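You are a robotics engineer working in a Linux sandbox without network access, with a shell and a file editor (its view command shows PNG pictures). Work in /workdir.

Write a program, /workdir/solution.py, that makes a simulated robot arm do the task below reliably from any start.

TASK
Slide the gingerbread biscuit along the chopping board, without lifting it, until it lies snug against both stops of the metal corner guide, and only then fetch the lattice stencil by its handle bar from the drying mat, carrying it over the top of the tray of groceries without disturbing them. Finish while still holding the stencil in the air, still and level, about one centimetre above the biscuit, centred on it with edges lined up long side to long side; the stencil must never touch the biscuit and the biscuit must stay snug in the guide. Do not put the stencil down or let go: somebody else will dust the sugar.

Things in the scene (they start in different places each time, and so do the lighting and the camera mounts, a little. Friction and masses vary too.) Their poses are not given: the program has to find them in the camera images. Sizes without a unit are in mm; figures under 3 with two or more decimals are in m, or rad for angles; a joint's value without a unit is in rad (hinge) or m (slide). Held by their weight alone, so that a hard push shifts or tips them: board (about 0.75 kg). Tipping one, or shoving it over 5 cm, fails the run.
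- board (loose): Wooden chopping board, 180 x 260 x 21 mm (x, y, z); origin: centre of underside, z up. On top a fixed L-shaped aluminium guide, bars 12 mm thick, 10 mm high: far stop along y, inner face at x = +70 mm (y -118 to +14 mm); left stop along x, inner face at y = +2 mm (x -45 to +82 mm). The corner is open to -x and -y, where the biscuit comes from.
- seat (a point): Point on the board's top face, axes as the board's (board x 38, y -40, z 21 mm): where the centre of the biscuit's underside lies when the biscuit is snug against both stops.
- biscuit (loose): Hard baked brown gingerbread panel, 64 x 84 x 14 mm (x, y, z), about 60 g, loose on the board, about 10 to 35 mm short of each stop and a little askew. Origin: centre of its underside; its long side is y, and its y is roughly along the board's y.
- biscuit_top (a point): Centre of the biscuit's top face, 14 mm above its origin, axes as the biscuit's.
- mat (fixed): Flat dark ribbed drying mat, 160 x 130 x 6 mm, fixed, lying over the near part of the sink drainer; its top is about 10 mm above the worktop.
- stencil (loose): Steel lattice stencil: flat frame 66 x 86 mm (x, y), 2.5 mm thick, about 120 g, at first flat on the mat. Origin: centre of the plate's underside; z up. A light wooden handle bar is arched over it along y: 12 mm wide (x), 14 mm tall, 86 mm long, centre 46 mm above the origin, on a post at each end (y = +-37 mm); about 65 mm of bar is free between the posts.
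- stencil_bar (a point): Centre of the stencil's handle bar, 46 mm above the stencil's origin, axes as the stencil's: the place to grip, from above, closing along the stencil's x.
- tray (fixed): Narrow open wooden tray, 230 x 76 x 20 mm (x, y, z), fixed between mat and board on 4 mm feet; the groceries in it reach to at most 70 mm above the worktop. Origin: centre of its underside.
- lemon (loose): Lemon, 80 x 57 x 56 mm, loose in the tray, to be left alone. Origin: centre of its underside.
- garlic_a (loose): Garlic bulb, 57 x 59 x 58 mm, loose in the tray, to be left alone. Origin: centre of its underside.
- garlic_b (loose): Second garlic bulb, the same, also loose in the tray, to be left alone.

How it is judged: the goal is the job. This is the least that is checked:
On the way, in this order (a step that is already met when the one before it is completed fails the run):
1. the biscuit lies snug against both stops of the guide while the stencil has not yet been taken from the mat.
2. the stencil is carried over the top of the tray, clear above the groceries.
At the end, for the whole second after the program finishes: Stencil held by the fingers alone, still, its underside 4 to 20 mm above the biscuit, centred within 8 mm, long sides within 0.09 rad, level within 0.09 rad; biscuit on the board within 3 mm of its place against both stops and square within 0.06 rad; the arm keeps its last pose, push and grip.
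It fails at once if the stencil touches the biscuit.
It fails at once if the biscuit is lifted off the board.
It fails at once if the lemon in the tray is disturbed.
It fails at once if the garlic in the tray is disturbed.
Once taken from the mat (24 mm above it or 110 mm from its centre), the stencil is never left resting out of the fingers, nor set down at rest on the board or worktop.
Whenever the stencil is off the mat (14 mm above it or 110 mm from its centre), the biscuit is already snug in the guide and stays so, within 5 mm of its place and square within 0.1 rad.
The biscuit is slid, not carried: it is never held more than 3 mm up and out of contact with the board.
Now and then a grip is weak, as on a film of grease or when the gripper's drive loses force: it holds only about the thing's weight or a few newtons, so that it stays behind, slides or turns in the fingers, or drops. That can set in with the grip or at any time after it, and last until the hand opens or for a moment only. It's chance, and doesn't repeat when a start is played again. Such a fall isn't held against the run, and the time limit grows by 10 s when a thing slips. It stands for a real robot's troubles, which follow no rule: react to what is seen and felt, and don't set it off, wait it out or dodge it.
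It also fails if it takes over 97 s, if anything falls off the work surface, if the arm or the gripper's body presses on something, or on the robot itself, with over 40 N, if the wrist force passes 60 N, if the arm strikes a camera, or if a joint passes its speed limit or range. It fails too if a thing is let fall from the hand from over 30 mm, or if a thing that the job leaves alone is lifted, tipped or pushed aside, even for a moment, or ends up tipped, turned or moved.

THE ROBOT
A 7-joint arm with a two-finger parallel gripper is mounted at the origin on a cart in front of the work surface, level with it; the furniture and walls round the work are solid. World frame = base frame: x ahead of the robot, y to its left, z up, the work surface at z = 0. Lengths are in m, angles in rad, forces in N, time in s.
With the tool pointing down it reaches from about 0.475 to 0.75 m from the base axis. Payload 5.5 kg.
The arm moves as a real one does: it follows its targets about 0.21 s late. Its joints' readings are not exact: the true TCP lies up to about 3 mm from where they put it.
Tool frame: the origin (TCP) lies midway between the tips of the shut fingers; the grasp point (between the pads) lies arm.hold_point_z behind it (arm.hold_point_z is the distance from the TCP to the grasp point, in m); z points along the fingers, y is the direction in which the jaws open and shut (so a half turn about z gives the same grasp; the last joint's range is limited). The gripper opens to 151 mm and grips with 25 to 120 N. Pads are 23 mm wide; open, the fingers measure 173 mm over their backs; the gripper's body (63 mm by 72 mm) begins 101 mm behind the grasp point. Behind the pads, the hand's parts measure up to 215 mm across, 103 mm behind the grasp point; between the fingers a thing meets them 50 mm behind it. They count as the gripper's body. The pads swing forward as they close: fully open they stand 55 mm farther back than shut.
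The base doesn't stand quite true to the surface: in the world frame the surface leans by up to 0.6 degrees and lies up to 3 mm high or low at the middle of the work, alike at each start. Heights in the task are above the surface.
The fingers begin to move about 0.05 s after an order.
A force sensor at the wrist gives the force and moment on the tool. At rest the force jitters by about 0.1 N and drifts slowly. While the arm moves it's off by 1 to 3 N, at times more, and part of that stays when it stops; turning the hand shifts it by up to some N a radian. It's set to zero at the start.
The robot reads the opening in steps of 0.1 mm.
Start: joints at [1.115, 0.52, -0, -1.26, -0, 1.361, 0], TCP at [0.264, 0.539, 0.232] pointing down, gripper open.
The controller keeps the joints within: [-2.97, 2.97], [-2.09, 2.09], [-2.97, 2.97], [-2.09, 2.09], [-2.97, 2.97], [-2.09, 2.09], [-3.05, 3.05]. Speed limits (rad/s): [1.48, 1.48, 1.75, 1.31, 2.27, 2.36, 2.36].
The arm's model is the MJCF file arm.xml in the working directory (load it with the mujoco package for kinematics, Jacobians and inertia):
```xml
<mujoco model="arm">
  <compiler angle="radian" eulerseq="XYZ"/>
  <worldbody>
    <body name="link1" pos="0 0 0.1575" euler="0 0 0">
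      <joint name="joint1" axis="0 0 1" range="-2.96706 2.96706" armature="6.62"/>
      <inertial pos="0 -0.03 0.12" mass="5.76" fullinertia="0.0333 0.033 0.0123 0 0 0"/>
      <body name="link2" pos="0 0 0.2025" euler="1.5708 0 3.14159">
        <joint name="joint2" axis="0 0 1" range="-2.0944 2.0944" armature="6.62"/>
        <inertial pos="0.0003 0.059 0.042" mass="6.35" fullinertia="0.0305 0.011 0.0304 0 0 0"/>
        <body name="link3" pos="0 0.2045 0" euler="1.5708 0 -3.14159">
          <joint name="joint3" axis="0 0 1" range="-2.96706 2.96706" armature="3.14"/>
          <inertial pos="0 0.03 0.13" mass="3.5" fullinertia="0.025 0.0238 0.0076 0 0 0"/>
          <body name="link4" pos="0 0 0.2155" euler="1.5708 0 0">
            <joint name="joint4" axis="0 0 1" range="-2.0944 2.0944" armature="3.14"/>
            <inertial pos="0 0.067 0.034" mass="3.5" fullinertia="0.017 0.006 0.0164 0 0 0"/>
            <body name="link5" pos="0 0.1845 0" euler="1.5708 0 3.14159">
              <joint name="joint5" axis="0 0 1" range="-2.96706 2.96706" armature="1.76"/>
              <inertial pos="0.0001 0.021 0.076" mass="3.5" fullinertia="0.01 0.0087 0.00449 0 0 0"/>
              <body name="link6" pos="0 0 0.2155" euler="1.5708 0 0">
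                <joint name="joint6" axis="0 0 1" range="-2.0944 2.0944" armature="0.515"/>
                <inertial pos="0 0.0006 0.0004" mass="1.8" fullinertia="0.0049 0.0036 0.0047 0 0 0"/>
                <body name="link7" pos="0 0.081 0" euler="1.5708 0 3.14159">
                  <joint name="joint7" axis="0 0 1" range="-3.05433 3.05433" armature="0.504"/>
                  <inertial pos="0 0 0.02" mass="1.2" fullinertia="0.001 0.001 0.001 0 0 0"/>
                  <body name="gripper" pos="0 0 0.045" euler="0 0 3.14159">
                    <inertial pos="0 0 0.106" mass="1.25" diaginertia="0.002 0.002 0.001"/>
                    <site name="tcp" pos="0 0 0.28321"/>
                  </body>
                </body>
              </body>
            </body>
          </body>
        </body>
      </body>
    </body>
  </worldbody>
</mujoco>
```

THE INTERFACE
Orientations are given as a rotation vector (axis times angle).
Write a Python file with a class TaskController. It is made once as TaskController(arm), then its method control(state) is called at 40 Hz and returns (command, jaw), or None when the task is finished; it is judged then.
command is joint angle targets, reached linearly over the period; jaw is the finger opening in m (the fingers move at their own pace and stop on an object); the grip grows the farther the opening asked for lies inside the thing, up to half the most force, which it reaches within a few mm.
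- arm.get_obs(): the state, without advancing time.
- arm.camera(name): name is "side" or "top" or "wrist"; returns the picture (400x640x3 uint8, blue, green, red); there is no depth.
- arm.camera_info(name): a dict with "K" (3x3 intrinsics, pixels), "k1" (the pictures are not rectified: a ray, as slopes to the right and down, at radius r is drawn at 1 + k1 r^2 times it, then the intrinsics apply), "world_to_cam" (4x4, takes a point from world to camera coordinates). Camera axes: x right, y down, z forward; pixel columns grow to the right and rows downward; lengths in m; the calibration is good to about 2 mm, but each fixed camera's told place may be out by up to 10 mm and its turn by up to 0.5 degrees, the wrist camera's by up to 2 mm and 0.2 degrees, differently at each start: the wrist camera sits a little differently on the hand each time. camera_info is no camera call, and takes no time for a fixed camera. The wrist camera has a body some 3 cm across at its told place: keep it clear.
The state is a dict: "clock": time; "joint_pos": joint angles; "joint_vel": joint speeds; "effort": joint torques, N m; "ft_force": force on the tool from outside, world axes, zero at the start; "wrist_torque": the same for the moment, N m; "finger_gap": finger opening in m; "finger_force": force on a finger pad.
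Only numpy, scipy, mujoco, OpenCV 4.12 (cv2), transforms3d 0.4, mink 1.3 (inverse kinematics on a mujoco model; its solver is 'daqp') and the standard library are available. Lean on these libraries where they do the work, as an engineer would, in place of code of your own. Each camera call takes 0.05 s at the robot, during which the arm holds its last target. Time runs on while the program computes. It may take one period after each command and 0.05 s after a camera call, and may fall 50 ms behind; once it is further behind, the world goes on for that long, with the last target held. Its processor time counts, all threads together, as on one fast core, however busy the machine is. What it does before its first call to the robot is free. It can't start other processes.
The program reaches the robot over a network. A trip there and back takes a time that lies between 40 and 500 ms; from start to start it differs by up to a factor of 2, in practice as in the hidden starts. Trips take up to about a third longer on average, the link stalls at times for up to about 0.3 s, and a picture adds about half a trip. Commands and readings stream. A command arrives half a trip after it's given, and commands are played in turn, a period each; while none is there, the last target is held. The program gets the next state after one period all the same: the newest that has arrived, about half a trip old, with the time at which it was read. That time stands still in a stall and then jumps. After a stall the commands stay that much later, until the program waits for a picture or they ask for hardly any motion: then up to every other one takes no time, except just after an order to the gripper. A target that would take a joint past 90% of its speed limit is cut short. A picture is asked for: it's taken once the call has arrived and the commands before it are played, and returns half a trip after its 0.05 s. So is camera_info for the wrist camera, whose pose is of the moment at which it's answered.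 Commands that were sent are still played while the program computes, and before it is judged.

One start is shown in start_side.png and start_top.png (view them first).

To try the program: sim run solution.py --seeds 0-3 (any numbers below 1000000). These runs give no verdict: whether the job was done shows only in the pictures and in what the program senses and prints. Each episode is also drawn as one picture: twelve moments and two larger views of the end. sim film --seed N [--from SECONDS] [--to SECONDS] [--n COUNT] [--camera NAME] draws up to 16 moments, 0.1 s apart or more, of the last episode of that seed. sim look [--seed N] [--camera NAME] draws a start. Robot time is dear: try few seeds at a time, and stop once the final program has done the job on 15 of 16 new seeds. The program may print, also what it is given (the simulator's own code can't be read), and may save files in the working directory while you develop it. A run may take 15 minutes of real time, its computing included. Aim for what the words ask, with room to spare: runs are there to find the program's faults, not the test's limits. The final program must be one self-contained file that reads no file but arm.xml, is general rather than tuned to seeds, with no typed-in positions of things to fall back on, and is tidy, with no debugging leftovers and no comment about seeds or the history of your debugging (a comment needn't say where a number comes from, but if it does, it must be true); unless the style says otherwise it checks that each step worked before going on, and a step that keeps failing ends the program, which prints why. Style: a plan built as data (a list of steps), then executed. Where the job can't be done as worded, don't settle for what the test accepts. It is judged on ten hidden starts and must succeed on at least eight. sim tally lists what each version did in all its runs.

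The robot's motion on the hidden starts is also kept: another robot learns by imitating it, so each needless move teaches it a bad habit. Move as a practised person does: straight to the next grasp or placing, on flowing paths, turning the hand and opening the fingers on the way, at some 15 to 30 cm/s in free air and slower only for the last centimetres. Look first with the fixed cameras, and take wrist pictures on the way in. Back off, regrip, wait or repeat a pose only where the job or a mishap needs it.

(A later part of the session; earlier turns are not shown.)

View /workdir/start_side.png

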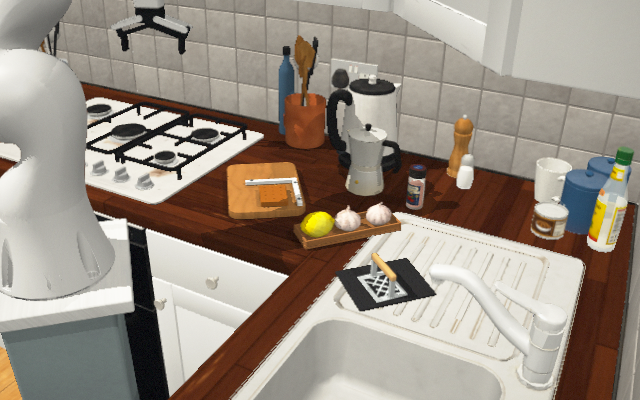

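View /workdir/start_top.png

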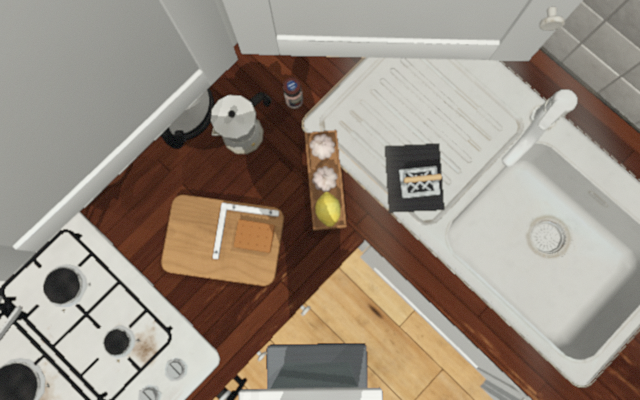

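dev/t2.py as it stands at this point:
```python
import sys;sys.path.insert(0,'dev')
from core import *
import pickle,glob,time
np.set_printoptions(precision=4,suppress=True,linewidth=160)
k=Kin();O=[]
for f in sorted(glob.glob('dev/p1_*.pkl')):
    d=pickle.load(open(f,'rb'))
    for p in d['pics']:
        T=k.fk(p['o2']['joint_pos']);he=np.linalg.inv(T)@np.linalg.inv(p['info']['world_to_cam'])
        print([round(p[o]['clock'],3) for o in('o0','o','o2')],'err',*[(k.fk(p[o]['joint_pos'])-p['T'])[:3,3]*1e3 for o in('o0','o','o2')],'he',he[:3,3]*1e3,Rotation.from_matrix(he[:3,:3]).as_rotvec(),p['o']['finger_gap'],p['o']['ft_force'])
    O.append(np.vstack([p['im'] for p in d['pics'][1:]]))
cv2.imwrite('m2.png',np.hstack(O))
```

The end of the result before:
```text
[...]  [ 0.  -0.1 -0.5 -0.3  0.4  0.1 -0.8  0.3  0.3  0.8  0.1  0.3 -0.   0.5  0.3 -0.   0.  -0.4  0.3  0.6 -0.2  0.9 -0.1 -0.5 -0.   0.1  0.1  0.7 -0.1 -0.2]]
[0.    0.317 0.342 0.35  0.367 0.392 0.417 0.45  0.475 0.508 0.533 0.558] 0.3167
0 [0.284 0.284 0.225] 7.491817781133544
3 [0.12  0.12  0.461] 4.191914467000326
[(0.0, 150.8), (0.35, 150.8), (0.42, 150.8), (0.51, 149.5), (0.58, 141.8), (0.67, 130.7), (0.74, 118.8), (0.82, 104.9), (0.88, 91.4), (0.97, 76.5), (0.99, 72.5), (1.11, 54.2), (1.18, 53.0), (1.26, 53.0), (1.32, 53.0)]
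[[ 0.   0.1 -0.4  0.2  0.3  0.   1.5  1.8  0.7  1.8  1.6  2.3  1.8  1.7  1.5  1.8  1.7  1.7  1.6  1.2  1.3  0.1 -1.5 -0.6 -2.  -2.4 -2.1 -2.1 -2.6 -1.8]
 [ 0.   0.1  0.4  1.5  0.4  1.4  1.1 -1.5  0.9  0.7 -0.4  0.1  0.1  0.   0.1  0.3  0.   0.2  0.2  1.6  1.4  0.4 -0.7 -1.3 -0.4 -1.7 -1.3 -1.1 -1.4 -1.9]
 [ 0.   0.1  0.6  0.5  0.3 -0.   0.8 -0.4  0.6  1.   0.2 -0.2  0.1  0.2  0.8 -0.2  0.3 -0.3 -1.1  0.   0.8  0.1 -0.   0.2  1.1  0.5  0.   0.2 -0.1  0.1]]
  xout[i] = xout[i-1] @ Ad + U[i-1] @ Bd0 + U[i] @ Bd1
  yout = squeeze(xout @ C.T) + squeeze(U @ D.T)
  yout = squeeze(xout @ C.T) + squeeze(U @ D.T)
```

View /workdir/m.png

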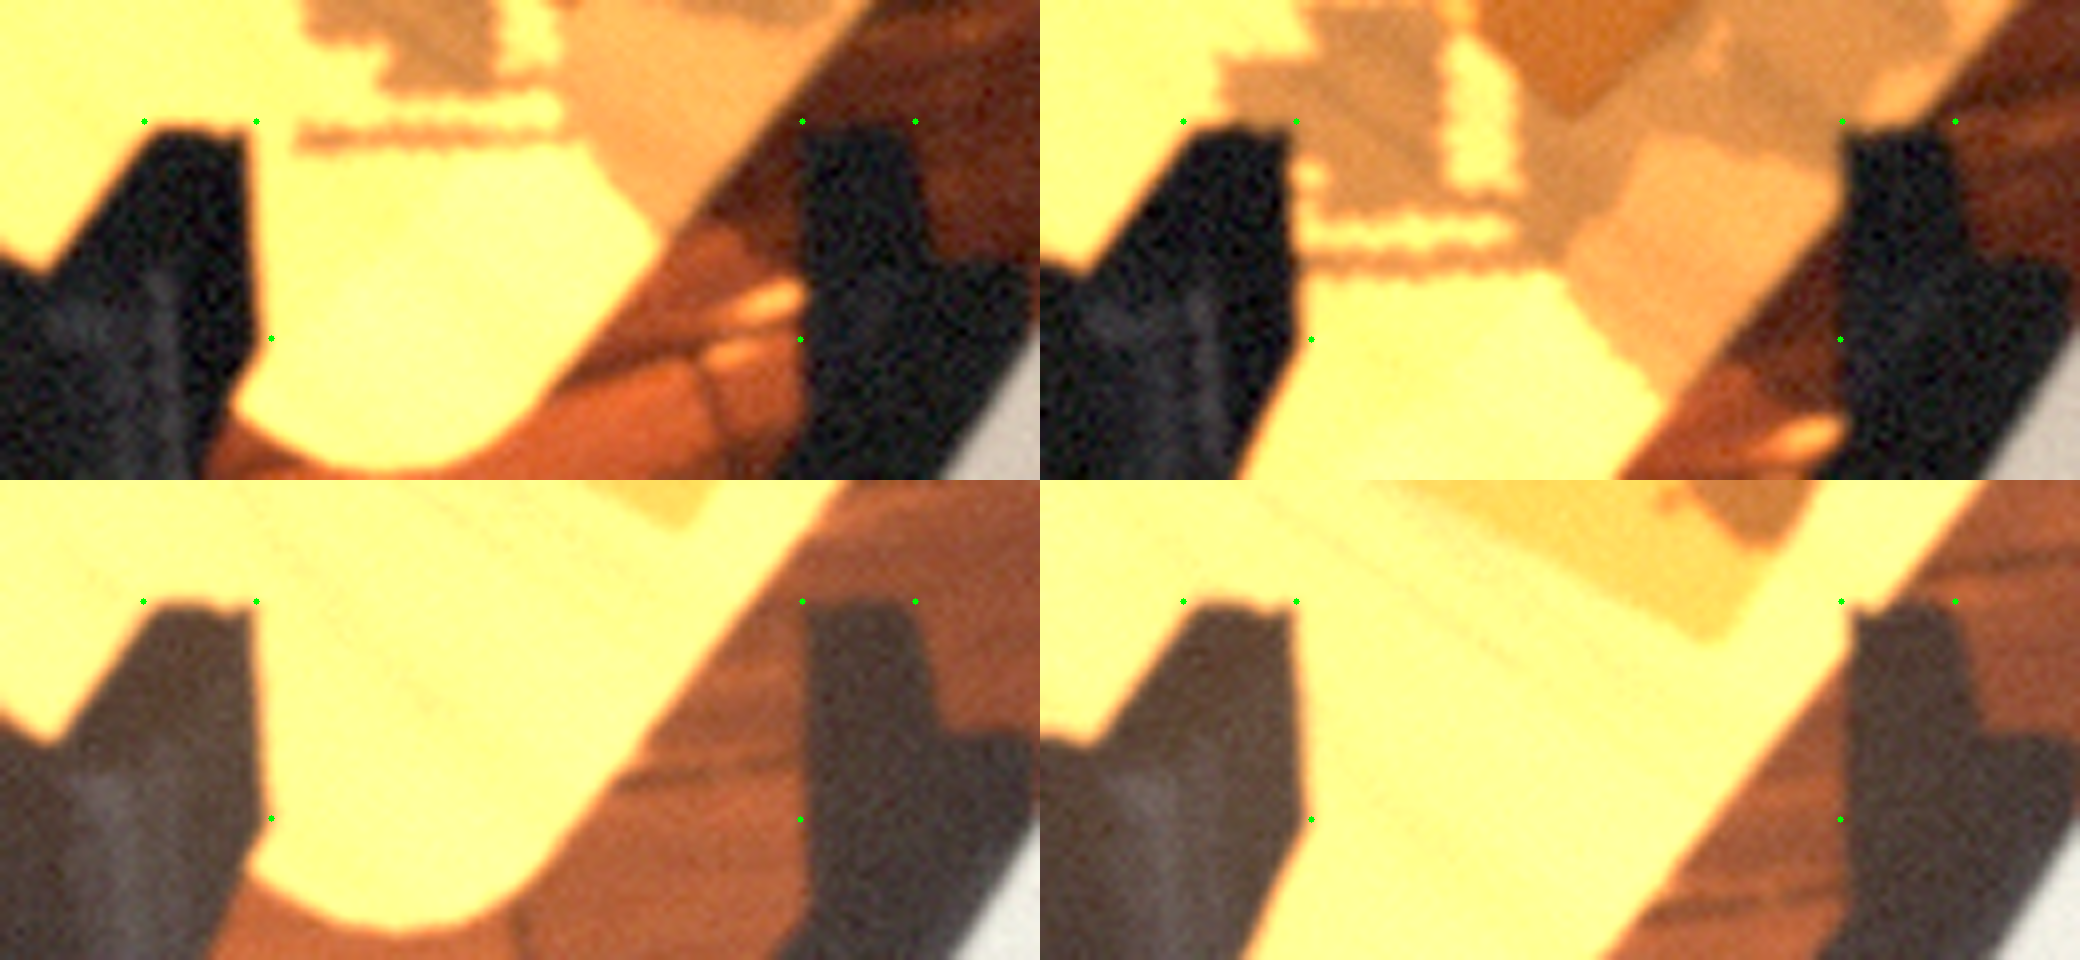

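```bash
cd /workdir; cat > solution.py <<'E'
"""Slide the biscuit into the corner guide, then hold the stencil just above it.

The top camera finds the board, the tray and the stencil roughly; wrist pictures
taken on the way in are matched to the things' known outlines for the exact poses.
The part-open fingertips straddle the biscuit's free corner, one on each side, so
that one diagonal stroke seats it against both stops. The job is the list PLAN at
the end of the file. Poses are 4x4 matrices; units are m, rad, N and s.
"""
from dataclasses import dataclass
from typing import Callable, NamedTuple

import cv2
import mink
import mujoco
import numpy as np
from scipy.ndimage import uniform_filter1d
from scipy.optimize import least_squares
from scipy.spatial.transform import Rotation

cv2.setNumThreads(1)
inv = np.linalg.inv


class StepFailed(Exception):
    """A step did not have the result it should; the message says why."""


def require(condition, complaint):
    if not condition:
        raise StepFailed(complaint)


# ---------------------------------------------------------------- geometry

def pose(x=0.0, y=0.0, z=0.0, yaw=0.0):
    return moved(np.eye(4), [x, y, z, 0, 0, yaw])


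def moved(frame, twist):
    """The frame shifted and turned in its own axes by (x, y, z, rotation vector)."""
    step = np.eye(4)
    step[:3, :3] = Rotation.from_rotvec(twist[3:6]).as_matrix()
    step[:3, 3] = twist[:3]
    return frame @ step


def offset(frame, other):
    """The twist for which moved(frame, twist) is other."""
    step = inv(frame) @ other
    return np.r_[step[:3, 3], Rotation.from_matrix(step[:3, :3]).as_rotvec()]


def apply(frame, points):
    return np.asarray(points) @ frame[:3, :3].T + frame[:3, 3]


def at_height(frame, z):
    return pose(z=z - frame[2, 3]) @ frame


def levelled(frame):
    return pose(*frame[:3, 3], np.arctan2(frame[1, 0], frame[0, 0]))


def box(size_x, size_y, x=0.0, y=0.0):
    return (x - size_x / 2, x + size_x / 2, y - size_y / 2, y + size_y / 2)


def grown(boxes, margin):
    return [(x0 - margin, x1 + margin, y0 - margin, y1 + margin) for x0, x1, y0, y1 in boxes]


def corners(rectangle):
    x0, x1, y0, y1 = rectangle
    return [(x0, y0), (x1, y0), (x1, y1), (x0, y1)]


# ---------------------------------------------------------------- the things, in their own axes

BOARD, BOARD_TOP = box(0.180, 0.260), 0.021
GUIDE, GUIDE_TOP = [(0.070, 0.082, -0.118, 0.014), (-0.045, 0.082, 0.002, 0.014)], 0.031
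GUIDE_CORNERS = [(0.070, -0.118), (0.082, -0.118), (0.082, 0.014),
                 (-0.045, 0.014), (-0.045, 0.002), (0.070, 0.002)]
SEAT = pose(0.038, -0.040, BOARD_TOP)
BISCUIT_X, BISCUIT_Y, BISCUIT_TOP = 0.064, 0.084, 0.014
BISCUIT = box(BISCUIT_X, BISCUIT_Y)
TYPICAL_START = SEAT @ pose(-0.0225, -0.0225)     # 10 to 35 mm short of each stop
PRICKS = [box(0.0028, 0.0028, 0.019 * i, 0.019 * j)
          for i in (-1, 0, 1) for j in (-1.5, -0.5, 0.5, 1.5)]
PLATE, WINDOW, PLATE_TOP = box(0.066, 0.086), box(0.048, 0.062), 0.0025
BAR_WIDTH, BAR_Z = 0.012, 0.046
BAR = box(BAR_WIDTH, 0.086)
TRAY_LENGTH, TRAY_TOP = 0.230, 0.024
TRAY = box(TRAY_LENGTH, 0.076)
MAT_TOP, GROCERIES_TOP = 0.010, 0.070

# ---------------------------------------------------------------- the hand and how it is used

DOWN = np.diag([1.0, -1.0, -1.0, 1.0])
PAD_WIDTH, FINGER_THICKNESS = 0.023, 0.011
FINGER_LINK = 0.080                               # radius of the pads' swing
OPENING = np.hypot(BISCUIT_X, BISCUIT_Y) / 2      # spans the middles of two adjacent sides
PAD_SETBACK = FINGER_LINK - np.sqrt(FINGER_LINK ** 2 - (OPENING / 2) ** 2)
TIP_CLEARANCE = 0.005                             # of the fingertips over the board
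# The hand in the biscuit's axes, with a pad's edge on the middle of each free side.
PUSH = (pose(-BISCUIT_X / 4, -BISCUIT_Y / 4, TIP_CLEARANCE - PAD_SETBACK,
             np.arctan2(BISCUIT_X, BISCUIT_Y)) @ pose(-PAD_WIDTH / 2) @ DOWN)
STAND_OFF = pose(-0.010)                          # the hand drawn back from the biscuit
PRESS = pose(0.001, 0.001)                        # overtravel that closes the last gap
SNUG_GAP, SNUG_TURN = 0.001, 0.02

BISCUIT_VIEW_Z = 0.085                            # TCP height for the picture of the biscuit
STENCIL_VIEW_RISE = 0.070                         # TCP above the grasp for that of the stencil
TRAVEL_Z = GROCERIES_TOP + 0.040                  # of the lowest point of hand or load
CHECK_GAP, HOVER_GAP = 0.035, 0.011               # of the stencil over the biscuit
TUCK_RADIUS = 0.42                                # keeps the wrist clear of the wall cupboards
WORKSPACE, WORKSPACE_REACH = pose(0.6), (0.2, 0.4)  # what the arm can reach ahead of it

PERIOD = 0.025
FAST, NEAR, SLOW, CREEP = 0.28, 0.12, 0.05, 0.02  # speeds
ACCELERATION = 0.6
LEVER = 0.2                                       # path length that a turn of 1 rad counts as
LEAD = 0.1                                        # targets run ahead to offset part of the lag
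FORCE_LIMIT = 20.0
FIRM_GRIP = 20.0


# ---------------------------------------------------------------- colour features (BGR floats)

def ramp(value, zero, one):
    return np.clip((value - zero) / (one - zero), 0, 1)


def hue(bgr):
    return (bgr[..., 1] - bgr[..., 0]) / np.maximum(bgr[..., 2] - bgr[..., 0], 8)


def saturation(bgr):
    return (bgr[..., 2] - bgr[..., 0]) / (bgr[..., 2] + 10)


def light_wood(bgr):
    return ramp(saturation(bgr), 0.12, 0.3) * ramp(hue(bgr), 0.28, 0.38) * ramp(hue(bgr), 0.95, 0.8)


def steel(bgr):
    return ramp(saturation(bgr), 0.3, 0.12) * ramp(bgr[..., 0], 50, 150)


def paleness(bgr):
    return -saturation(bgr)


def yellowness(bgr):
    return bgr[..., 1] / (bgr[..., 2] + 10) * ramp(saturation(bgr), 0.1, 0.3)


def redness(bgr):
    return saturation(bgr) - np.clip(hue(bgr), 0.3, 0.7)


def whiteness(bgr):
    return (bgr[..., 0] - 0.3 * bgr[..., 2]) / 255


def warmth(bgr):
    return (bgr[..., 2] - bgr[..., 0]) / 255


def darkness(bgr):
    return -np.log(np.maximum(bgr[..., 1] + bgr[..., 2], 0) + 20)


def blackness(bgr):
    return -bgr[..., 2] / 255


def specks(bgr):
    """Small dark spots, whether in light or in shadow."""
    dark = darkness(bgr)
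    surround = cv2.morphologyEx(dark, cv2.MORPH_OPEN, np.ones((5, 5), np.uint8))
    return ramp(dark - surround, 0.02, 0.12)


# ---------------------------------------------------------------- appearance models

class Layer(NamedTuple):
    """A flat pattern: areas (weight, boxes, minus boxes) of a feature at height z."""
    z: float
    feature: Callable
    areas: list


class Edges(NamedTuple):
    """Samples (foot point, outward normal, height) of upright faces, and the
    feature that is higher inside them than outside by at least contrast."""
    samples: np.ndarray
    feature: Callable
    contrast: float


def faces(polyline, bottom, top, trim=0.002, spacing=0.003):
    """Samples of the upright faces along a polyline that has the material on its left."""
    samples = []
    for start, end in zip(np.array(polyline[:-1]), np.array(polyline[1:])):
        length = np.linalg.norm(end - start)
        along = (end - start) / length
        for s in np.linspace(trim, length - trim, int((length - 2 * trim) / spacing + 1.5)):
            samples.append([*(start + s * along), bottom, along[1], -along[0], 0, top - bottom])
    return np.array(samples)


def outline(polygon, *args, **kwargs):
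    return faces(polygon + polygon[:1], *args, **kwargs)


BOARD_PATTERN = [Layer(GUIDE_TOP, light_wood, [
    (0.6, grown(GUIDE, 0.008), GUIDE), (-1.0, GUIDE, []),
    (0.4, [BOARD], GUIDE), (-0.4, grown([BOARD], 0.012), [BOARD])])]
TRAY_PATTERN = [Layer(TRAY_TOP, light_wood, [
    (1.0, [TRAY], grown([TRAY], -0.009)), (-1.0, grown([TRAY], 0.012), [TRAY]),
    (-0.3, grown([TRAY], -0.02), [])])]
STENCIL_PATTERN = [
    Layer(BAR_Z + 0.005, light_wood, [(0.5, [BAR], []), (-0.5, grown([BAR], 0.008), [BAR])]),
    Layer(PLATE_TOP, steel, [(0.5, [PLATE], [WINDOW]), (-0.2, [WINDOW], []),
                             (-0.3, grown([PLATE], 0.008), [PLATE])])]
BISCUIT_PATTERN = [
    Layer(BISCUIT_TOP, specks, [(1.0, PRICKS, []), (-1.0, grown(PRICKS, 0.003), PRICKS)]),
    Layer(BISCUIT_TOP, redness, [(1.0, [BISCUIT], grown([BISCUIT], -0.004)),
                                 (-1.0, grown([BISCUIT], 0.004), [(-BISCUIT_X / 2, 0.04, -BISCUIT_Y / 2, 0.05),
                                                                  (0.02, 0.04, -0.05, 0.05), (-0.04, 0.04, 0.03, 0.05)])])]

BOARD_EDGES = [
    Edges(outline(GUIDE_CORNERS, BOARD_TOP, GUIDE_TOP), paleness, 0.08),
    Edges(outline(corners(BOARD), 0, BOARD_TOP, trim=0.03, spacing=0.005), yellowness, 0.03)]
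# With the biscuit against it, only the guide's outer faces and ends stand on the bare board.
SEATED_BOARD_EDGES = [
    BOARD_EDGES[0]._replace(samples=faces(GUIDE_CORNERS[:5], BOARD_TOP, GUIDE_TOP)), BOARD_EDGES[1]]
# Of the biscuit's sides only the free ones are used, lest the guide pass for the others.
BISCUIT_EDGES = [
    Edges(np.vstack([outline(corners(prick), BISCUIT_TOP, BISCUIT_TOP, trim=0.0014)
                     for prick in PRICKS]), darkness, 0.03),
    Edges(faces([corners(BISCUIT)[i] for i in (3, 0, 1)], 0, BISCUIT_TOP), redness, 0.03)]
STENCIL_EDGES = [
    Edges(np.vstack([outline(corners(PLATE), 0.001, PLATE_TOP),
                     outline(corners(WINDOW)[::-1], 0.001, PLATE_TOP)]), whiteness, 0.03),
    Edges(outline(corners(BAR), BAR_Z - 0.004, BAR_Z + 0.004, trim=0.003), warmth, 0.04)]
# The front and inner edges of both fingertips, in axes that have z up.
TIP_X, TIP_IN, TIP_OUT = PAD_WIDTH / 2, OPENING / 2, OPENING / 2 + FINGER_THICKNESS
FINGERTIP_EDGES = [Edges(np.vstack([
    faces(line, PAD_SETBACK, PAD_SETBACK, spacing=0.001) for line in (
        [(-TIP_X, TIP_IN), (TIP_X, TIP_IN), (TIP_X, TIP_OUT)],
        [(TIP_X, -TIP_OUT), (TIP_X, -TIP_IN), (-TIP_X, -TIP_IN)])]), blackness, 0.04)]

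# How far a pose may be from its first guess: x, y, z and the turns about them.
LYING = (0.01, 0.01, 0.005, 0.005, 0.005, 0.1)
FALLEN = (0.01, 0.01, 0.02, 0.1, 0.1, 0.1)
ON_BOARD = (0.005, 0.005, 1e-5, 1e-4, 1e-4, 0.05)
BETWEEN_PADS = (0.001, 0.005, 0.005, 0.05, 0.005, 0.01)
MOUNTED = (0.002, 0.002, 1e-5, 1e-4, 1e-4, 1e-4)


# ---------------------------------------------------------------- vision

class View:
    """A picture together with the calibration and the pose of its camera."""

    def __init__(self, image, info, camera):
        self.image = image.astype(np.float32)
        self.K, self.k1, self.camera = info["K"], info["k1"], camera

    def pixels(self, frame, points):
        local = apply(inv(self.camera) @ frame, points)
        ray = local[..., :2] / local[..., 2:]
        ray *= 1 + self.k1 * (ray ** 2).sum(-1, keepdims=True)
        return ray * np.diag(self.K)[:2] + self.K[:2, 2]

    def colours(self, pixels):
        return cv2.remap(self.image, pixels.astype(np.float32), None, cv2.INTER_LINEAR)

    def search(self, pattern, around, reach, turn, cell):
        """The best match of a pattern within reach and turn of a pose, in that
        pose's plane: (score, pose)."""
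        radius = max(np.hypot(*np.abs(corners(b)).max(0))
                     for layer in pattern for _, boxes, _ in layer.areas for b in boxes)
        half = int(radius / cell) + 1
        spare = np.round(np.divide(reach, cell)).astype(int)
        axis = np.arange(-half, half + 1, dtype=np.float32) * cell

        def cover(boxes):
            mask = np.zeros((len(axis), len(axis)), np.float32)
            for x0, x1, y0, y1 in boxes:
                rows, columns = (ramp(np.minimum(axis - low, high - axis), -cell / 2, cell / 2)
                                 for low, high in ((x0, x1), (y0, y1)))
                mask = np.maximum(mask, np.outer(rows, columns))
            return mask

        xs, ys = (np.arange(-half - n, half + n + 1) * cell for n in spare)
        pairs = []
        for z, feature, areas in pattern:
            masks = [(weight, cover(boxes) * (1 - cover(minus))) for weight, boxes, minus in areas]
            template = sum(weight * mask / mask.sum() for weight, mask in masks)
            grid = np.stack(np.broadcast_arrays(xs[:, None], ys, z), -1)
            plan = feature(self.colours(self.pixels(around, grid)))
            pairs.append((plan.astype(np.float32), template.astype(np.float32)))

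        matches = []
        for yaw in np.linspace(-turn, turn, 2 * int(np.ceil(turn * half / 2.5)) + 1):
            spin = cv2.getRotationMatrix2D((half, half), np.degrees(yaw), 1)
            scores = sum(cv2.matchTemplate(plan, cv2.warpAffine(template, spin, template.shape),
                                           cv2.TM_CCORR) for plan, template in pairs)
            peak = np.unravel_index(scores.argmax(), scores.shape)
            matches.append((scores[peak], around @ pose(*((peak - spare) * cell), 0, yaw)))
        return max(matches, key=lambda match: match[0])

    def trace(self, edges, frame, span):
        """Look for each edge sample within span pixels of where frame puts it.
        Returns, for those found, the model points, image normals and pixels."""
        points, normals, heights = edges.samples[:, :3].copy(), edges.samples[:, 3:6], edges.samples[:, 6]
        eye = apply(inv(frame), self.camera[:3, 3])
        hidden = ((eye - points) * normals).sum(1) < 0
        points[:, 2] += heights * hidden        # a hidden face shows its top edge, others their foot
        centre = self.pixels(frame, points)
        along = self.pixels(frame, points + np.cross([0, 0, 1e-3], normals)) - centre
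        along /= np.linalg.norm(along, axis=1, keepdims=True)
        across = along[:, ::-1] * [-1, 1]
        outward = self.pixels(frame, points + 1e-3 * normals) - centre
        across *= np.sign((outward * across).sum(1, keepdims=True))

        steps = np.arange(-span - 1, span + 1.1, 0.25)
        line = centre[:, None] + across[:, None] * steps[:, None]
        profile = edges.feature(sum(self.colours(line + k * along[:, None]) for k in (-1, 0, 1)) / 3)
        fall, steps = profile[:, :-8] - profile[:, 8:], steps[4:-4]
        peak, best = fall.max(1), steps[fall.argmax(1)]
        weight = np.maximum(fall - 0.7 * peak[:, None], 0) * (abs(steps - best[:, None]) <= 1.5)
        shift = (weight @ steps) / (weight.sum(1) + 1e-9)
        inside = (centre > span + 2) & (centre < np.array(self.image.shape[1::-1]) - span - 3)
        found = (peak > edges.contrast) & (abs(best) < span) & inside.all(1)
        return points[found], across[found], (centre + across * shift[:, None])[found]

    def fit(self, model, guess, spread, spans=(5, 2.5)):
        """Refine a pose on the edges of a model: (share of the samples that agree, pose).
        Blur makes bright things look bigger, so each set of edges may also swell."""
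        scale = np.r_[spread, [0.5] * len(model)]
        solution = np.zeros(len(scale))
        for span in spans:
            traced = [self.trace(edges, moved(guess, solution * scale), span) for edges in model]
            points, normals, seen = (np.concatenate(part) for part in zip(*traced))
            group = np.repeat(np.arange(len(model)), [len(part[0]) for part in traced])

            def misses(x):
                drawn = self.pixels(moved(guess, x * scale), points)
                return ((drawn - seen) * normals).sum(1) + (x * scale)[6 + group]

            def residuals(x):
                miss = misses(x) / 0.5
                return np.r_[np.sign(miss) * np.sqrt(np.log1p(miss ** 2)), x]

            solution = least_squares(residuals, solution, ftol=1e-4, max_nfev=15).x
        agreeing = np.sum(abs(misses(solution)) < 0.8) / sum(len(edges.samples) for edges in model)
        return agreeing, moved(guess, solution * scale)


def find_held_stencil(view, expected):
    """The stencil between the pads, where it can slide and swing: (agreement, pose)."""
    at_bar = expected @ pose(z=BAR_Z)
    guesses = [moved(at_bar, [0, 0, -sink, swing, 0, 0]) @ pose(z=-BAR_Z)
               for sink in (0, 0.01, 0.02) for swing in (-0.4, -0.2, 0, 0.2, 0.4)]
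    agreement, stencil = view.fit(STENCIL_EDGES, expected, BETWEEN_PADS)
    return agreement, stencil


# ---------------------------------------------------------------- motion

class Leg(NamedTuple):
    """A straight stretch to a pose; the corner at its end is rounded over blend."""
    goal: np.ndarray
    speed: float
    blend: float = 0.0


def trajectory(start, legs):
    """TCP poses, one a period, along the legs, from rest to rest."""
    weights = np.array([1, 1, 1, LEVER, LEVER, LEVER])
    nodes = np.array([offset(start, goal) for goal in [start] + [leg.goal for leg in legs]]) * weights
    lengths = np.linalg.norm(np.diff(nodes, axis=0), axis=1) + 1e-9
    if lengths.sum() < 1e-4:
        return []
    wants = np.array([0] + [leg.blend for leg in legs[:-1]] + [0])
    shares = np.minimum(1, lengths / (wants[:-1] + wants[1:] + 1e-9))

    curve, limits = [nodes[0]], [legs[0].speed]
    t = np.linspace(0, 1, 100)[:, None]
    for i in range(1, len(legs)):
        before = nodes[i] + (nodes[i - 1] - nodes[i]) * wants[i] * shares[i - 1] / lengths[i - 1]
        after = nodes[i] + (nodes[i + 1] - nodes[i]) * wants[i] * shares[i] / lengths[i]
        curve.extend((1 - t) ** 2 * before + 2 * t * (1 - t) * nodes[i] + t ** 2 * after)
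        limits.extend(np.linspace(legs[i - 1].speed, legs[i].speed, len(t)))
    curve, limits = np.array(curve + [nodes[-1]]), limits + [legs[-1].speed]
    arc = np.r_[0, np.cumsum(np.linalg.norm(np.diff(curve, axis=0), axis=1))]

    def points_at(distances):
        return np.column_stack([np.interp(distances, arc, column) for column in curve.T])

    s, ds = np.linspace(0, arc[-1], int(arc[-1] / 0.002) + 10, retstep=True)
    bend = np.linalg.norm(np.diff(points_at(s), 2, axis=0), axis=1) / ds ** 2
    squared = np.r_[0, np.minimum(np.interp(s[1:-1], arc, limits) ** 2, ACCELERATION / (bend + 1e-6)), 0]
    gain = 2 * ACCELERATION * s
    squared = np.minimum.accumulate(squared - gain) + gain
    squared = np.minimum.accumulate((squared + gain)[::-1])[::-1] - gain
    speed = np.sqrt(np.maximum(squared, 0))
    times = np.r_[0, np.cumsum(2 * ds / (speed[:-1] + speed[1:]))]

    ticks = np.arange(-2 * PERIOD, times[-1] + 3 * PERIOD, PERIOD)
    progress = uniform_filter1d(np.interp(ticks, times, s), 5, mode="nearest")
    progress = np.maximum.accumulate(progress + LEAD * np.gradient(progress, PERIOD))
    return [moved(start, point / weights) for point in points_at(progress)]


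class Kinematics:
    def __init__(self):
        model = mujoco.MjModel.from_xml_path("arm.xml")
        self.configuration = mink.Configuration(model)
        self.reach = mink.FrameTask("tcp", "site", position_cost=1.0, orientation_cost=0.3)
        self.elbow_up = mink.PostureTask(model, cost=[0, 0, 0.05, 0, 0, 0, 0])
        self.elbow_up.set_target(np.zeros(model.nq))

    def tcp(self, joints):
        self.configuration.update(joints)
        return self.configuration.get_transform_frame_to_world("tcp", "site").as_matrix()

    def joints(self, tcp, near):
        self.configuration.update(near)
        self.reach.set_target(mink.SE3.from_matrix(tcp))
        for _ in range(2):
            step = mink.solve_ik(self.configuration, [self.reach, self.elbow_up], 1.0, "daqp", 1e-8)
            self.configuration.integrate_inplace(step, 1.0)
        return self.configuration.q


# ---------------------------------------------------------------- the controller

class TaskController:
    """Executes PLAN. Whatever takes time is a generator of (joint targets, jaw)."""

    def __init__(self, arm):
        self.kinematics = Kinematics()
        self.arm = arm
        self.grasp = pose(z=BAR_Z - arm.hold_point_z, yaw=np.pi / 2) @ DOWN  # in the stencil's axes
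        self.state = arm.get_obs()
        self.joints, self.jaw = self.state["joint_pos"], self.state["finger_gap"]
        self.hand = self.kinematics.tcp(self.joints)        # as last ordered
        self.lens = arm.camera_info("wrist")
        self.mount = inv(self.hand) @ inv(self.lens["world_to_cam"])
        self.board = self.tray = self.biscuit = self.stencil = None
        self.view = None                                    # the latest picture
        self.held = None                                    # the stencil in the hand's axes
        self.way_out = []                                   # legs that lead clear of the work
        self.dropped = False
        self.commands = self.execute(PLAN)

    def control(self, state):
        self.state = state
        return next(self.commands, None)

    def execute(self, plan):
        names = [step.name for step in plan]
        failures = dict.fromkeys(names, 0)
        index = 0
        while index < len(plan):
            step = plan[index]
            try:
                yield from step.act(self)
                step.check(self)
                index += 1
            except StepFailed as failure:
                failures[step.name] += 1
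                if failures[step.name] == step.tries:
                    print(f"Giving up: '{step.name}' failed {step.tries} times: {failure}.")
                    return
                print(f"'{step.name}': {failure}; trying again.")
                lost = isinstance(failure, StencilLost)
                index = names.index(step.if_lost if lost else step.retry_from or step.name)
        print("Done: the biscuit is snug and the stencil is held above it.")

    # -- basic actions

    def sensed_hand(self):
        return self.kinematics.tcp(self.state["joint_pos"])

    def tick(self):
        """Send one command, then watch the wrist force and the grip."""
        yield self.joints, self.jaw
        force = np.linalg.norm(self.state["ft_force"])
        if self.held is not None and self.state["finger_gap"] < BAR_WIDTH / 2:
            self.stencil = at_height(levelled(self.sensed_hand() @ self.held), MAT_TOP)
            self.held, self.dropped = None, True
            raise StencilLost("the stencil slipped out of the fingers")
        require(force < FORCE_LIMIT, f"the hand met something with {force:.0f} N")

    def wait_for(self, condition, patience, complaint):
        deadline = self.state["clock"] + patience
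        while not condition():
            require(self.state["clock"] < deadline, complaint)
            yield from self.tick()

    def move(self, legs, within):
        """Follow the legs, and wait until the arm is within a distance of their end."""
        for self.hand in trajectory(self.hand, legs):
            self.joints = self.kinematics.joints(self.hand, self.joints)
            yield from self.tick()
        goal = self.kinematics.tcp(self.joints)
        require(np.linalg.norm(offset(goal, self.hand)) < 0.002, "the pose is out of reach")
        yield from self.wait_for(lambda: np.linalg.norm(offset(goal, self.sensed_hand())[:3]) < within,
                                 3.0, "the arm did not arrive")

    def take_wrist_picture(self):
        image = self.arm.camera("wrist")
        self.state = self.arm.get_obs()
        self.view = View(image, self.lens, self.sensed_hand() @ self.mount)

    def leave(self):
        legs, self.way_out = self.way_out, []
        return legs

    # -- finding things

    def photograph_worktop(self):
        info = self.arm.camera_info("top")
        self.view = View(self.arm.camera("top"), info, inv(info["world_to_cam"]))
        yield from ()

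    def find_things(self):
        def find(name, pattern, z, turn, cell):
            score, found = self.view.search(pattern, pose(z=z) @ WORKSPACE, WORKSPACE_REACH, turn, cell)
            require(score > 0.25, f"the top camera does not show the {name}")
            return found

        self.board = find("board", BOARD_PATTERN, 0.0, 0.8, 0.004)
        self.tray = find("tray", TRAY_PATTERN, 0.0, 0.8, 0.004)
        self.stencil = find("stencil", STENCIL_PATTERN, MAT_TOP, 1.2, 0.003)

    def measure_board(self, edges, least):
        _, guess = self.view.search(BOARD_PATTERN, self.board, (0.035, 0.035), 0.12, 0.002)
        agreement, board = self.view.fit(edges, guess, LYING)
        require(agreement > least, "the board is not clear in the wrist picture")
        self.board = board

    def measure_biscuit(self):
        _, guess = self.view.search(BISCUIT_PATTERN, self.board @ TYPICAL_START, (0.026, 0.026), 0.35, 0.001)
        agreement, biscuit = self.view.fit(BISCUIT_EDGES, guess, ON_BOARD, spans=(2.5, 2))
        require(agreement > 0.35, "the biscuit is not clear in the wrist picture")
        self.biscuit = biscuit

    # -- seating the biscuit

    def approach_biscuit(self):
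        self.jaw = OPENING
        goal = at_height(levelled(self.board) @ TYPICAL_START @ PUSH @ STAND_OFF, BISCUIT_VIEW_Z)
        legs = self.leave()
        if np.linalg.norm(offset(self.hand, goal)[:2]) > 0.2:
            tucked = moved(self.hand, 0.15 * offset(self.hand, goal))
            tucked[:2, 3] *= TUCK_RADIUS / np.linalg.norm(tucked[:2, 3])
            legs.append(Leg(tucked, FAST, 1.0))
        yield from self.move(legs + [Leg(goal, FAST)], within=0.0015)
        self.take_wrist_picture()

    def find_biscuit(self):
        """The fingertips are in the picture too, and show how the camera really sits."""
        hand = self.sensed_hand()
        agreement, tips = self.view.fit(FINGERTIP_EDGES, hand @ DOWN, MOUNTED)
        if agreement > 0.6:
            self.mount = inv(tips @ DOWN) @ self.view.camera
            self.view.camera = hand @ self.mount
        self.measure_board(BOARD_EDGES, 0.5)
        self.measure_biscuit()

    def slide_biscuit(self):
        touching = self.biscuit @ PUSH
        seated = self.board @ SEAT @ PRESS
        if np.linalg.norm(offset(touching, self.hand)[:3]) < 0.006:
            legs = [Leg(seated @ inv(self.biscuit) @ self.hand, CREEP)]
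        else:
            behind = touching @ STAND_OFF
            stroke = offset(touching, seated @ PUSH)
            legs = self.leave() + [
                Leg(pose(z=0.025) @ behind, NEAR, 0.02),
                Leg(behind, SLOW, 0.007),
                Leg(touching, SLOW, 0.003),
                Leg(moved(touching, 0.8 * stroke), SLOW, 0.003),
                Leg(seated @ PUSH, CREEP)]
        released = legs[-1].goal @ STAND_OFF
        self.way_out = [Leg(released, SLOW, 0.006), Leg(at_height(released, TRAVEL_Z), FAST, 0.06)]
        yield from self.move(legs, within=0.001)
        self.take_wrist_picture()

    def check_snug(self):
        self.measure_board(SEATED_BOARD_EDGES, 0.4)
        self.measure_biscuit()
        x, y, _, _, _, turn = offset(self.board @ SEAT, self.biscuit)
        require(min(x, y) > -SNUG_GAP and abs(turn) < SNUG_TURN,
                f"the biscuit is ({-1e3 * x:.1f}, {-1e3 * y:.1f}) mm and {turn:.3f} rad from snug")

    # -- fetching the stencil

    def approach_stencil(self):
        self.jaw = OPENING
        goal = pose(-0.015, z=STENCIL_VIEW_RISE) @ levelled(self.stencil) @ self.grasp
        goal = at_height(goal, max(goal[2, 3], TRAVEL_Z))
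        yield from self.move(self.leave() + [Leg(goal, FAST)], within=0.0015)
        self.take_wrist_picture()

    def find_stencil(self):
        if self.dropped:
            around = pose(*self.stencil[:2, 3])
            _, guess = max((self.view.search(STENCIL_PATTERN, at_height(around, z), (0.15, 0.15), np.pi / 2, 0.002)
                            for z in (0.0, MAT_TOP, BOARD_TOP)), key=lambda match: match[0])
        else:
            _, guess = self.view.search(STENCIL_PATTERN, self.stencil, (0.04, 0.04), 0.2, 0.0015)
        agreement, stencil = self.view.fit(STENCIL_EDGES, guess, FALLEN if self.dropped else LYING)
        require(agreement > 0.45, "no upright stencil is in the wrist picture")
        self.stencil = stencil

    def grip_stencil(self):
        goal = self.stencil @ self.grasp
        self.way_out = [Leg(pose(z=0.04) @ goal, NEAR, 0.015)]
        yield from self.move([Leg(goal @ pose(z=-0.035), NEAR, 0.02), Leg(goal @ pose(z=-0.01), NEAR, 0.003),
                              Leg(goal, SLOW)], within=0.008)
        self.jaw = 0.0
        yield from self.wait_for(lambda: self.state["finger_force"] > FIRM_GRIP, 2.0, "the grip is not firm")

    def check_grip(self):
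        gap = self.state["finger_gap"]
        require(abs(gap - BAR_WIDTH) < 0.004, f"the fingers closed to {1e3 * gap:.0f} mm, not on the bar")
        self.held, self.way_out = inv(self.grasp), []

    # -- bringing it over the biscuit

    def hover_pose(self, gap):
        return self.board @ SEAT @ pose(z=BISCUIT_TOP + gap)

    def carry_stencil(self):
        start, goal = self.hand @ self.held, self.hover_pose(CHECK_GAP)
        stops = [(at_height(levelled(start), TRAVEL_Z), FAST, 0.06)]
        (x0, y0, _), (x1, y1, _) = apply(inv(self.tray), [start[:3, 3], goal[:3, 3]])
        if y0 * y1 < 0:
            share = y0 / (y0 - y1)
            middle = TRAY_LENGTH / 2 - 0.06
            crossing = moved(levelled(start), share * offset(levelled(start), levelled(goal)))
            crossing[:3, 3] = apply(self.tray, [np.clip(x0 + share * (x1 - x0), -middle, middle), 0, TRAVEL_Z])
            stops.append((crossing, FAST, 0.1))
        stops += [(at_height(goal, TRAVEL_Z), FAST, 0.05), (goal, NEAR, 0.0)]
        if np.linalg.norm(offset(start, goal)[:2]) < 0.01:
            stops = stops[-1:]
        yield from self.move([Leg(stencil @ inv(self.held), speed, blend) for stencil, speed, blend in stops],
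                             within=0.002)
        self.take_wrist_picture()

    def measure_stencil_and_board(self):
        hand = self.sensed_hand()
        agreement, stencil = find_held_stencil(self.view, hand @ self.held)
        require(agreement > 0.3, "the stencil in the hand is not clear in the wrist picture")
        self.held = inv(hand) @ stencil
        agreement, board = self.view.fit(SEATED_BOARD_EDGES, self.board, LYING)
        require(agreement > 0.3, "the board is not clear in the wrist picture")
        self.board = board

    def lower_stencil(self):
        yield from self.move([Leg(self.hover_pose(HOVER_GAP) @ inv(self.held), SLOW)], within=0.001)
        self.take_wrist_picture()

    def check_hover(self):
        self.measure_stencil_and_board()
        error = offset(self.hover_pose(HOVER_GAP), self.sensed_hand() @ self.held)
        require(np.abs(error[:3]).max() < 0.0035 and np.abs(error[3:]).max() < 0.045,
                f"the stencil is off by {np.round(1e3 * error[:3], 1)} mm and {np.round(error[3:], 3)} rad")


class StencilLost(StepFailed):
    """The stencil is no longer in the fingers."""


@dataclass(frozen=True)
class Step:
    """An action and its check; if either fails, the plan resumes at retry_from
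    (by default the step itself), or at if_lost when the stencil has slipped out."""
    name: str
    act: Callable
    check: Callable
    retry_from: str = ""
    if_lost: str = "approach the stencil"
    tries: int = 4


PLAN = [
    Step("survey the worktop", TaskController.photograph_worktop, TaskController.find_things),
    Step("approach the biscuit", TaskController.approach_biscuit, TaskController.find_biscuit),
    Step("slide the biscuit home", TaskController.slide_biscuit, TaskController.check_snug, tries=5),
    Step("approach the stencil", TaskController.approach_stencil, TaskController.find_stencil),
    Step("grip the handle bar", TaskController.grip_stencil, TaskController.check_grip,
         retry_from="approach the stencil"),
    Step("carry it over the tray", TaskController.carry_stencil, TaskController.measure_stencil_and_board),
    Step("lower it over the biscuit", TaskController.lower_stencil, TaskController.check_hover),
]
E
cat > dev/tail.py <<'E'

import pickle,time,os
_Base=TaskController
np.set_printoptions(precision=1,suppress=True,linewidth=200)
_fit=View.fit;_search=View.search
def _name(m):
    return [k for k,v in globals().items() if v is m and k.isupper()][:1]
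def fit(self,model,guess,*a,**k):
    r=_fit(self,model,guess,*a,**k);print('   fit',_name(model),f'{r[0]:.2f}',r[1][:3,3]*1e3,'d',offset(guess,r[1])*1e3);return r
View.fit=fit
class TaskController(_Base):
    def __init__(s,arm):
        s.log=[];s.pics=[];super().__init__(arm)
    def take_wrist_picture(s):
        t=s.state['clock'];super().take_wrist_picture()
        print(f"pic {t:.2f}-{s.state['clock']:.2f} F",s.state['ft_force'],f"gap {s.state['finger_gap']*1e3:.1f} ff {s.state['finger_force']:.1f}",'err',offset(s.hand,s.sensed_hand())[:3]*1e3)
        s.pics.append(dict(im=s.view.image.astype('u1'),lens=s.lens,cam=s.view.camera.copy(),hand=s.sensed_hand(),st=s.state,**{k:getattr(s,k) for k in('board','biscuit','stencil','held','tray','mount','dropped')}))
    def control(s,st):
        r=super().control(st);s.log.append((st,s.joints,s.jaw))
        if r is None:
            try:
                print('snug',offset(s.snug[0]@SEAT,s.snug[1])*1e3,'board shift',offset(s.pics[1]['board'],s.snug[0])*1e3)
                print('held',offset(inv(s.grasp),s.held)*1e3,'hover err',offset(s.hover_pose(HOVER_GAP),s.sensed_hand()@s.held)*1e3)
            except Exception as e: print(e)
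            pickle.dump(dict(log=s.log,pics=s.pics),open(f'/workdir/dev/r_{time.time():.1f}.pkl','wb'))
        return r
    def measure_biscuit(s):
        super().measure_biscuit();s.snug=(s.board,s.biscuit);print('   biscuit',offset(s.board@SEAT,s.biscuit)*1e3)
E
cat > dev/t6.py <<'E'
import sys;sys.path.insert(0,'.')
from solution import *
import pickle,glob,time
np.set_printoptions(precision=2,suppress=True,linewidth=160)
k=Kinematics()
for f in sorted(glob.glob('dev/p1_*.pkl')):
    d=pickle.load(open(f,'rb'))
    for p in d['pics'][1:3]:
        v=View(p['im'],p['info'],inv(p['info']['world_to_cam']));H=k.tcp(p['o2']['joint_pos']);t0=time.process_time()
        a,t=v.fit(FINGERTIP_EDGES,H@DOWN,MOUNTED);print('tips',a,offset(H@DOWN,t)*1e3)
        _,g=v.search(BOARD_PATTERN,d['b'],(.035,.035),.12,.002);a,b=v.fit(BOARD_EDGES,g,LYING)
        s,g=v.search(BISCUIT_PATTERN,b@TYPICAL_START,(.026,.026),.35,.001);a2,c=v.fit(BISCUIT_EDGES,g,ON_BOARD,spans=(2.5,2))
        print(a,s,a2,offset(g,c)*1e3,offset(b@SEAT,c)*1e3,time.process_time()-t0)
# paths with lag
import matplotlib
E
python dev/t6.py
cat > dev/t7.py <<'E'
import sys;sys.path.insert(0,'.')
from solution import *
np.set_printoptions(precision=1,suppress=True,linewidth=160)
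def lag(P):
    a=b=P[0];o=[]
    for p in list(P)+[P[-1]]*20:
        for _ in range(5): a=a+(p-a)*.005/.105;b=b+(a-b)*.005/.105
        o.append(b)
    return np.array(o)
B=TYPICAL_START;t=B@PUSH;bh=t@STAND_OFF;S=SEAT@PRESS;st=offset(t,S@PUSH)
T=trajectory(at_height(bh,.085),[Leg(pose(z=0.025) @ bh, NEAR, 0.02),Leg(bh, SLOW, 0.007),Leg(t, SLOW, 0.003),Leg(moved(t, 0.8 * st), SLOW, 0.003),Leg(S@PUSH, CREEP)])
P=np.array([offset(t,x)[:3] for x in T]);L=lag(P);print(len(P));print(np.c_[L[1:]*1e3,np.linalg.norm(np.diff(L,axis=0),axis=1)/.025*1e3][::4])
k=Kinematics();q=np.array([1.115,.52,0,-1.26,0,1.361,0]);H=k.tcp(q);goal=at_height(pose(.47,.19)@bh,.085)
tu=moved(H,.15*offset(H,goal));tu[:2,3]*=TUCK_RADIUS/np.linalg.norm(tu[:2,3])
T=trajectory(H,[Leg(tu,FAST,1),Leg(goal,FAST)]);Q=[]
for x in T:q=k.joints(x,q);Q.append(q)
L=np.array([k.tcp(q)[:3,3] for q in lag(np.array(Q))]);print(len(T),np.abs(np.diff(Q,axis=0)).max(0)/.025,np.abs(Q).max(0))
print(np.c_[L[1:],(L[1:,0]+L[1:,1])/2**.5,(L[1:,1]-L[1:,0])/2**.5,np.linalg.norm(np.diff(L,axis=0),axis=1)/.025][::5]*1e3)
E
python dev/t7.py
```

```text
tips 1.0 [-0.1   0.43  0.    0.    0.    0.  ]
0.881578947368421 0.44067198 0.9381443298969072 [ -0.51   0.41  -0.     0.     0.   -10.22] [-14.97 -19.05  -0.     0.     0.   -88.  ] 0.18636417800000005
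tips 0.8928571428571429 [-0.17  0.53  0.    0.   -0.   -0.  ]
0.819078947368421 0.56794524 0.9484536082474226 [ -0.44   0.41  -0.     0.     0.   -11.19] [-14.91 -19.06  -0.     0.     0.   -88.97] 0.181922036
tips 1.0 [ 0.31 -0.06  0.    0.    0.    0.  ]
0.8782894736842105 0.7501029 0.979381443298969 [ 0.08 -0.35 -0.   -0.   -0.    0.53] [-22.38 -30.84  -0.    -0.    -0.   117.2 ] 0.16810950199999986
tips 0.8928571428571429 [ 0.1 -0.1  0.  -0.   0.  -0. ]
0.8552631578947368 0.7952137 0.9381443298969072 [ 0.   -0.27  0.   -0.   -0.   -0.99] [-22.47 -30.76   0.    -0.    -0.   115.67] 0.18146287399999972
83
[[-10.    0.  -63.    0.4]
 [-10.    0.  -62.3  14.5]
 [-10.    0.  -58.6  53.6]
 [-10.    0.  -50.7  90.3]
 [-10.    0.  -41.   98.9]
 [-10.    0.  -31.5  91.7]
 [-10.    0.  -23.   80. ]
 [-10.    0.  -15.8  67.9]
 [ -9.5   0.   -9.7  56. ]
 [ -7.8  -0.   -5.3  44.5]
 [ -4.6  -0.   -2.6  41.5]
 [ -0.6  -0.3  -1.2  44.3]
 [  4.   -0.7  -0.5  47. ]
 [  8.7  -1.3  -0.2  48.6]
 [ 13.6  -1.9  -0.1  49.4]
 [ 18.5  -2.5  -0.   49. ]
 [ 23.   -3.1  -0.   42.6]
 [ 26.6  -3.6  -0.   32. ]
 [ 29.2  -3.9  -0.   23. ]
 [ 31.   -4.2  -0.   14.7]
 [ 32.   -4.3  -0.    7.9]
 [ 32.5  -4.4  -0.    3.9]
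 [ 32.7  -4.4  -0.    1.8]
 [ 32.8  -4.4  -0.    0.8]
 [ 32.9  -4.4  -0.    0.4]
 [ 32.9  -4.4  -0.    0.2]]
100 [0.6 0.5 0.  0.9 0.  0.4 0.3] [1.1 0.5 0.  2.  0.  1.4 0.4]
[[ 264.1  538.5  232.1  567.5  194.     0.4]
 [ 263.8  537.2  232.   566.4  193.3   22. ]
 [ 262.6  530.6  231.1  560.9  189.5   78.6]
 [ 260.7  515.9  229.1  549.2  180.5  147.7]
 [ 259.7  492.5  225.1  531.9  164.6  217.6]
 [ 261.1  462.5  219.1  511.7  142.4  258.4]
 [ 265.5  430.3  211.5  492.   116.5  271.1]
 [ 272.6  398.   202.8  474.1   88.7  274.4]
 [ 282.2  366.4  193.4  458.6   59.5  274.7]
 [ 293.9  335.7  183.5  445.2   29.6  274.3]
 [ 307.4  306.   173.3  433.7   -1.   273.6]
 [ 322.4  277.1  162.7  423.9  -32.   273. ]
 [ 338.7  249.2  152.   415.7  -63.3  272.6]
 [ 356.   221.9  141.1  408.7  -94.8  272.3]
 [ 374.2  195.4  130.1  402.8 -126.4  272.2]
 [ 393.3  169.5  119.   397.9 -158.2  272.2]
 [ 412.5  144.6  108.1  394.  -189.4  257.5]
 [ 429.2  123.4   98.6  390.8 -216.3  207.1]
 [ 441.4  108.    91.6  388.4 -235.8  136.5]
 [ 447.9   99.4   87.7  387.  -246.4   65.1]
 [ 450.7   95.7   86.   386.4 -251.    26.5]
 [ 451.8   94.3   85.4  386.1 -252.8   10. ]
 [ 452.2   93.8   85.1  386.  -253.4    3.6]
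 [ 452.3   93.6   85.   386.  -253.7    1.2]]
Traceback (most recent call last):
  File "/workdir/dev/t6.py", line 15, in <module>
    import matplotlib
ModuleNotFoundError: No module named 'matplotlib'
```

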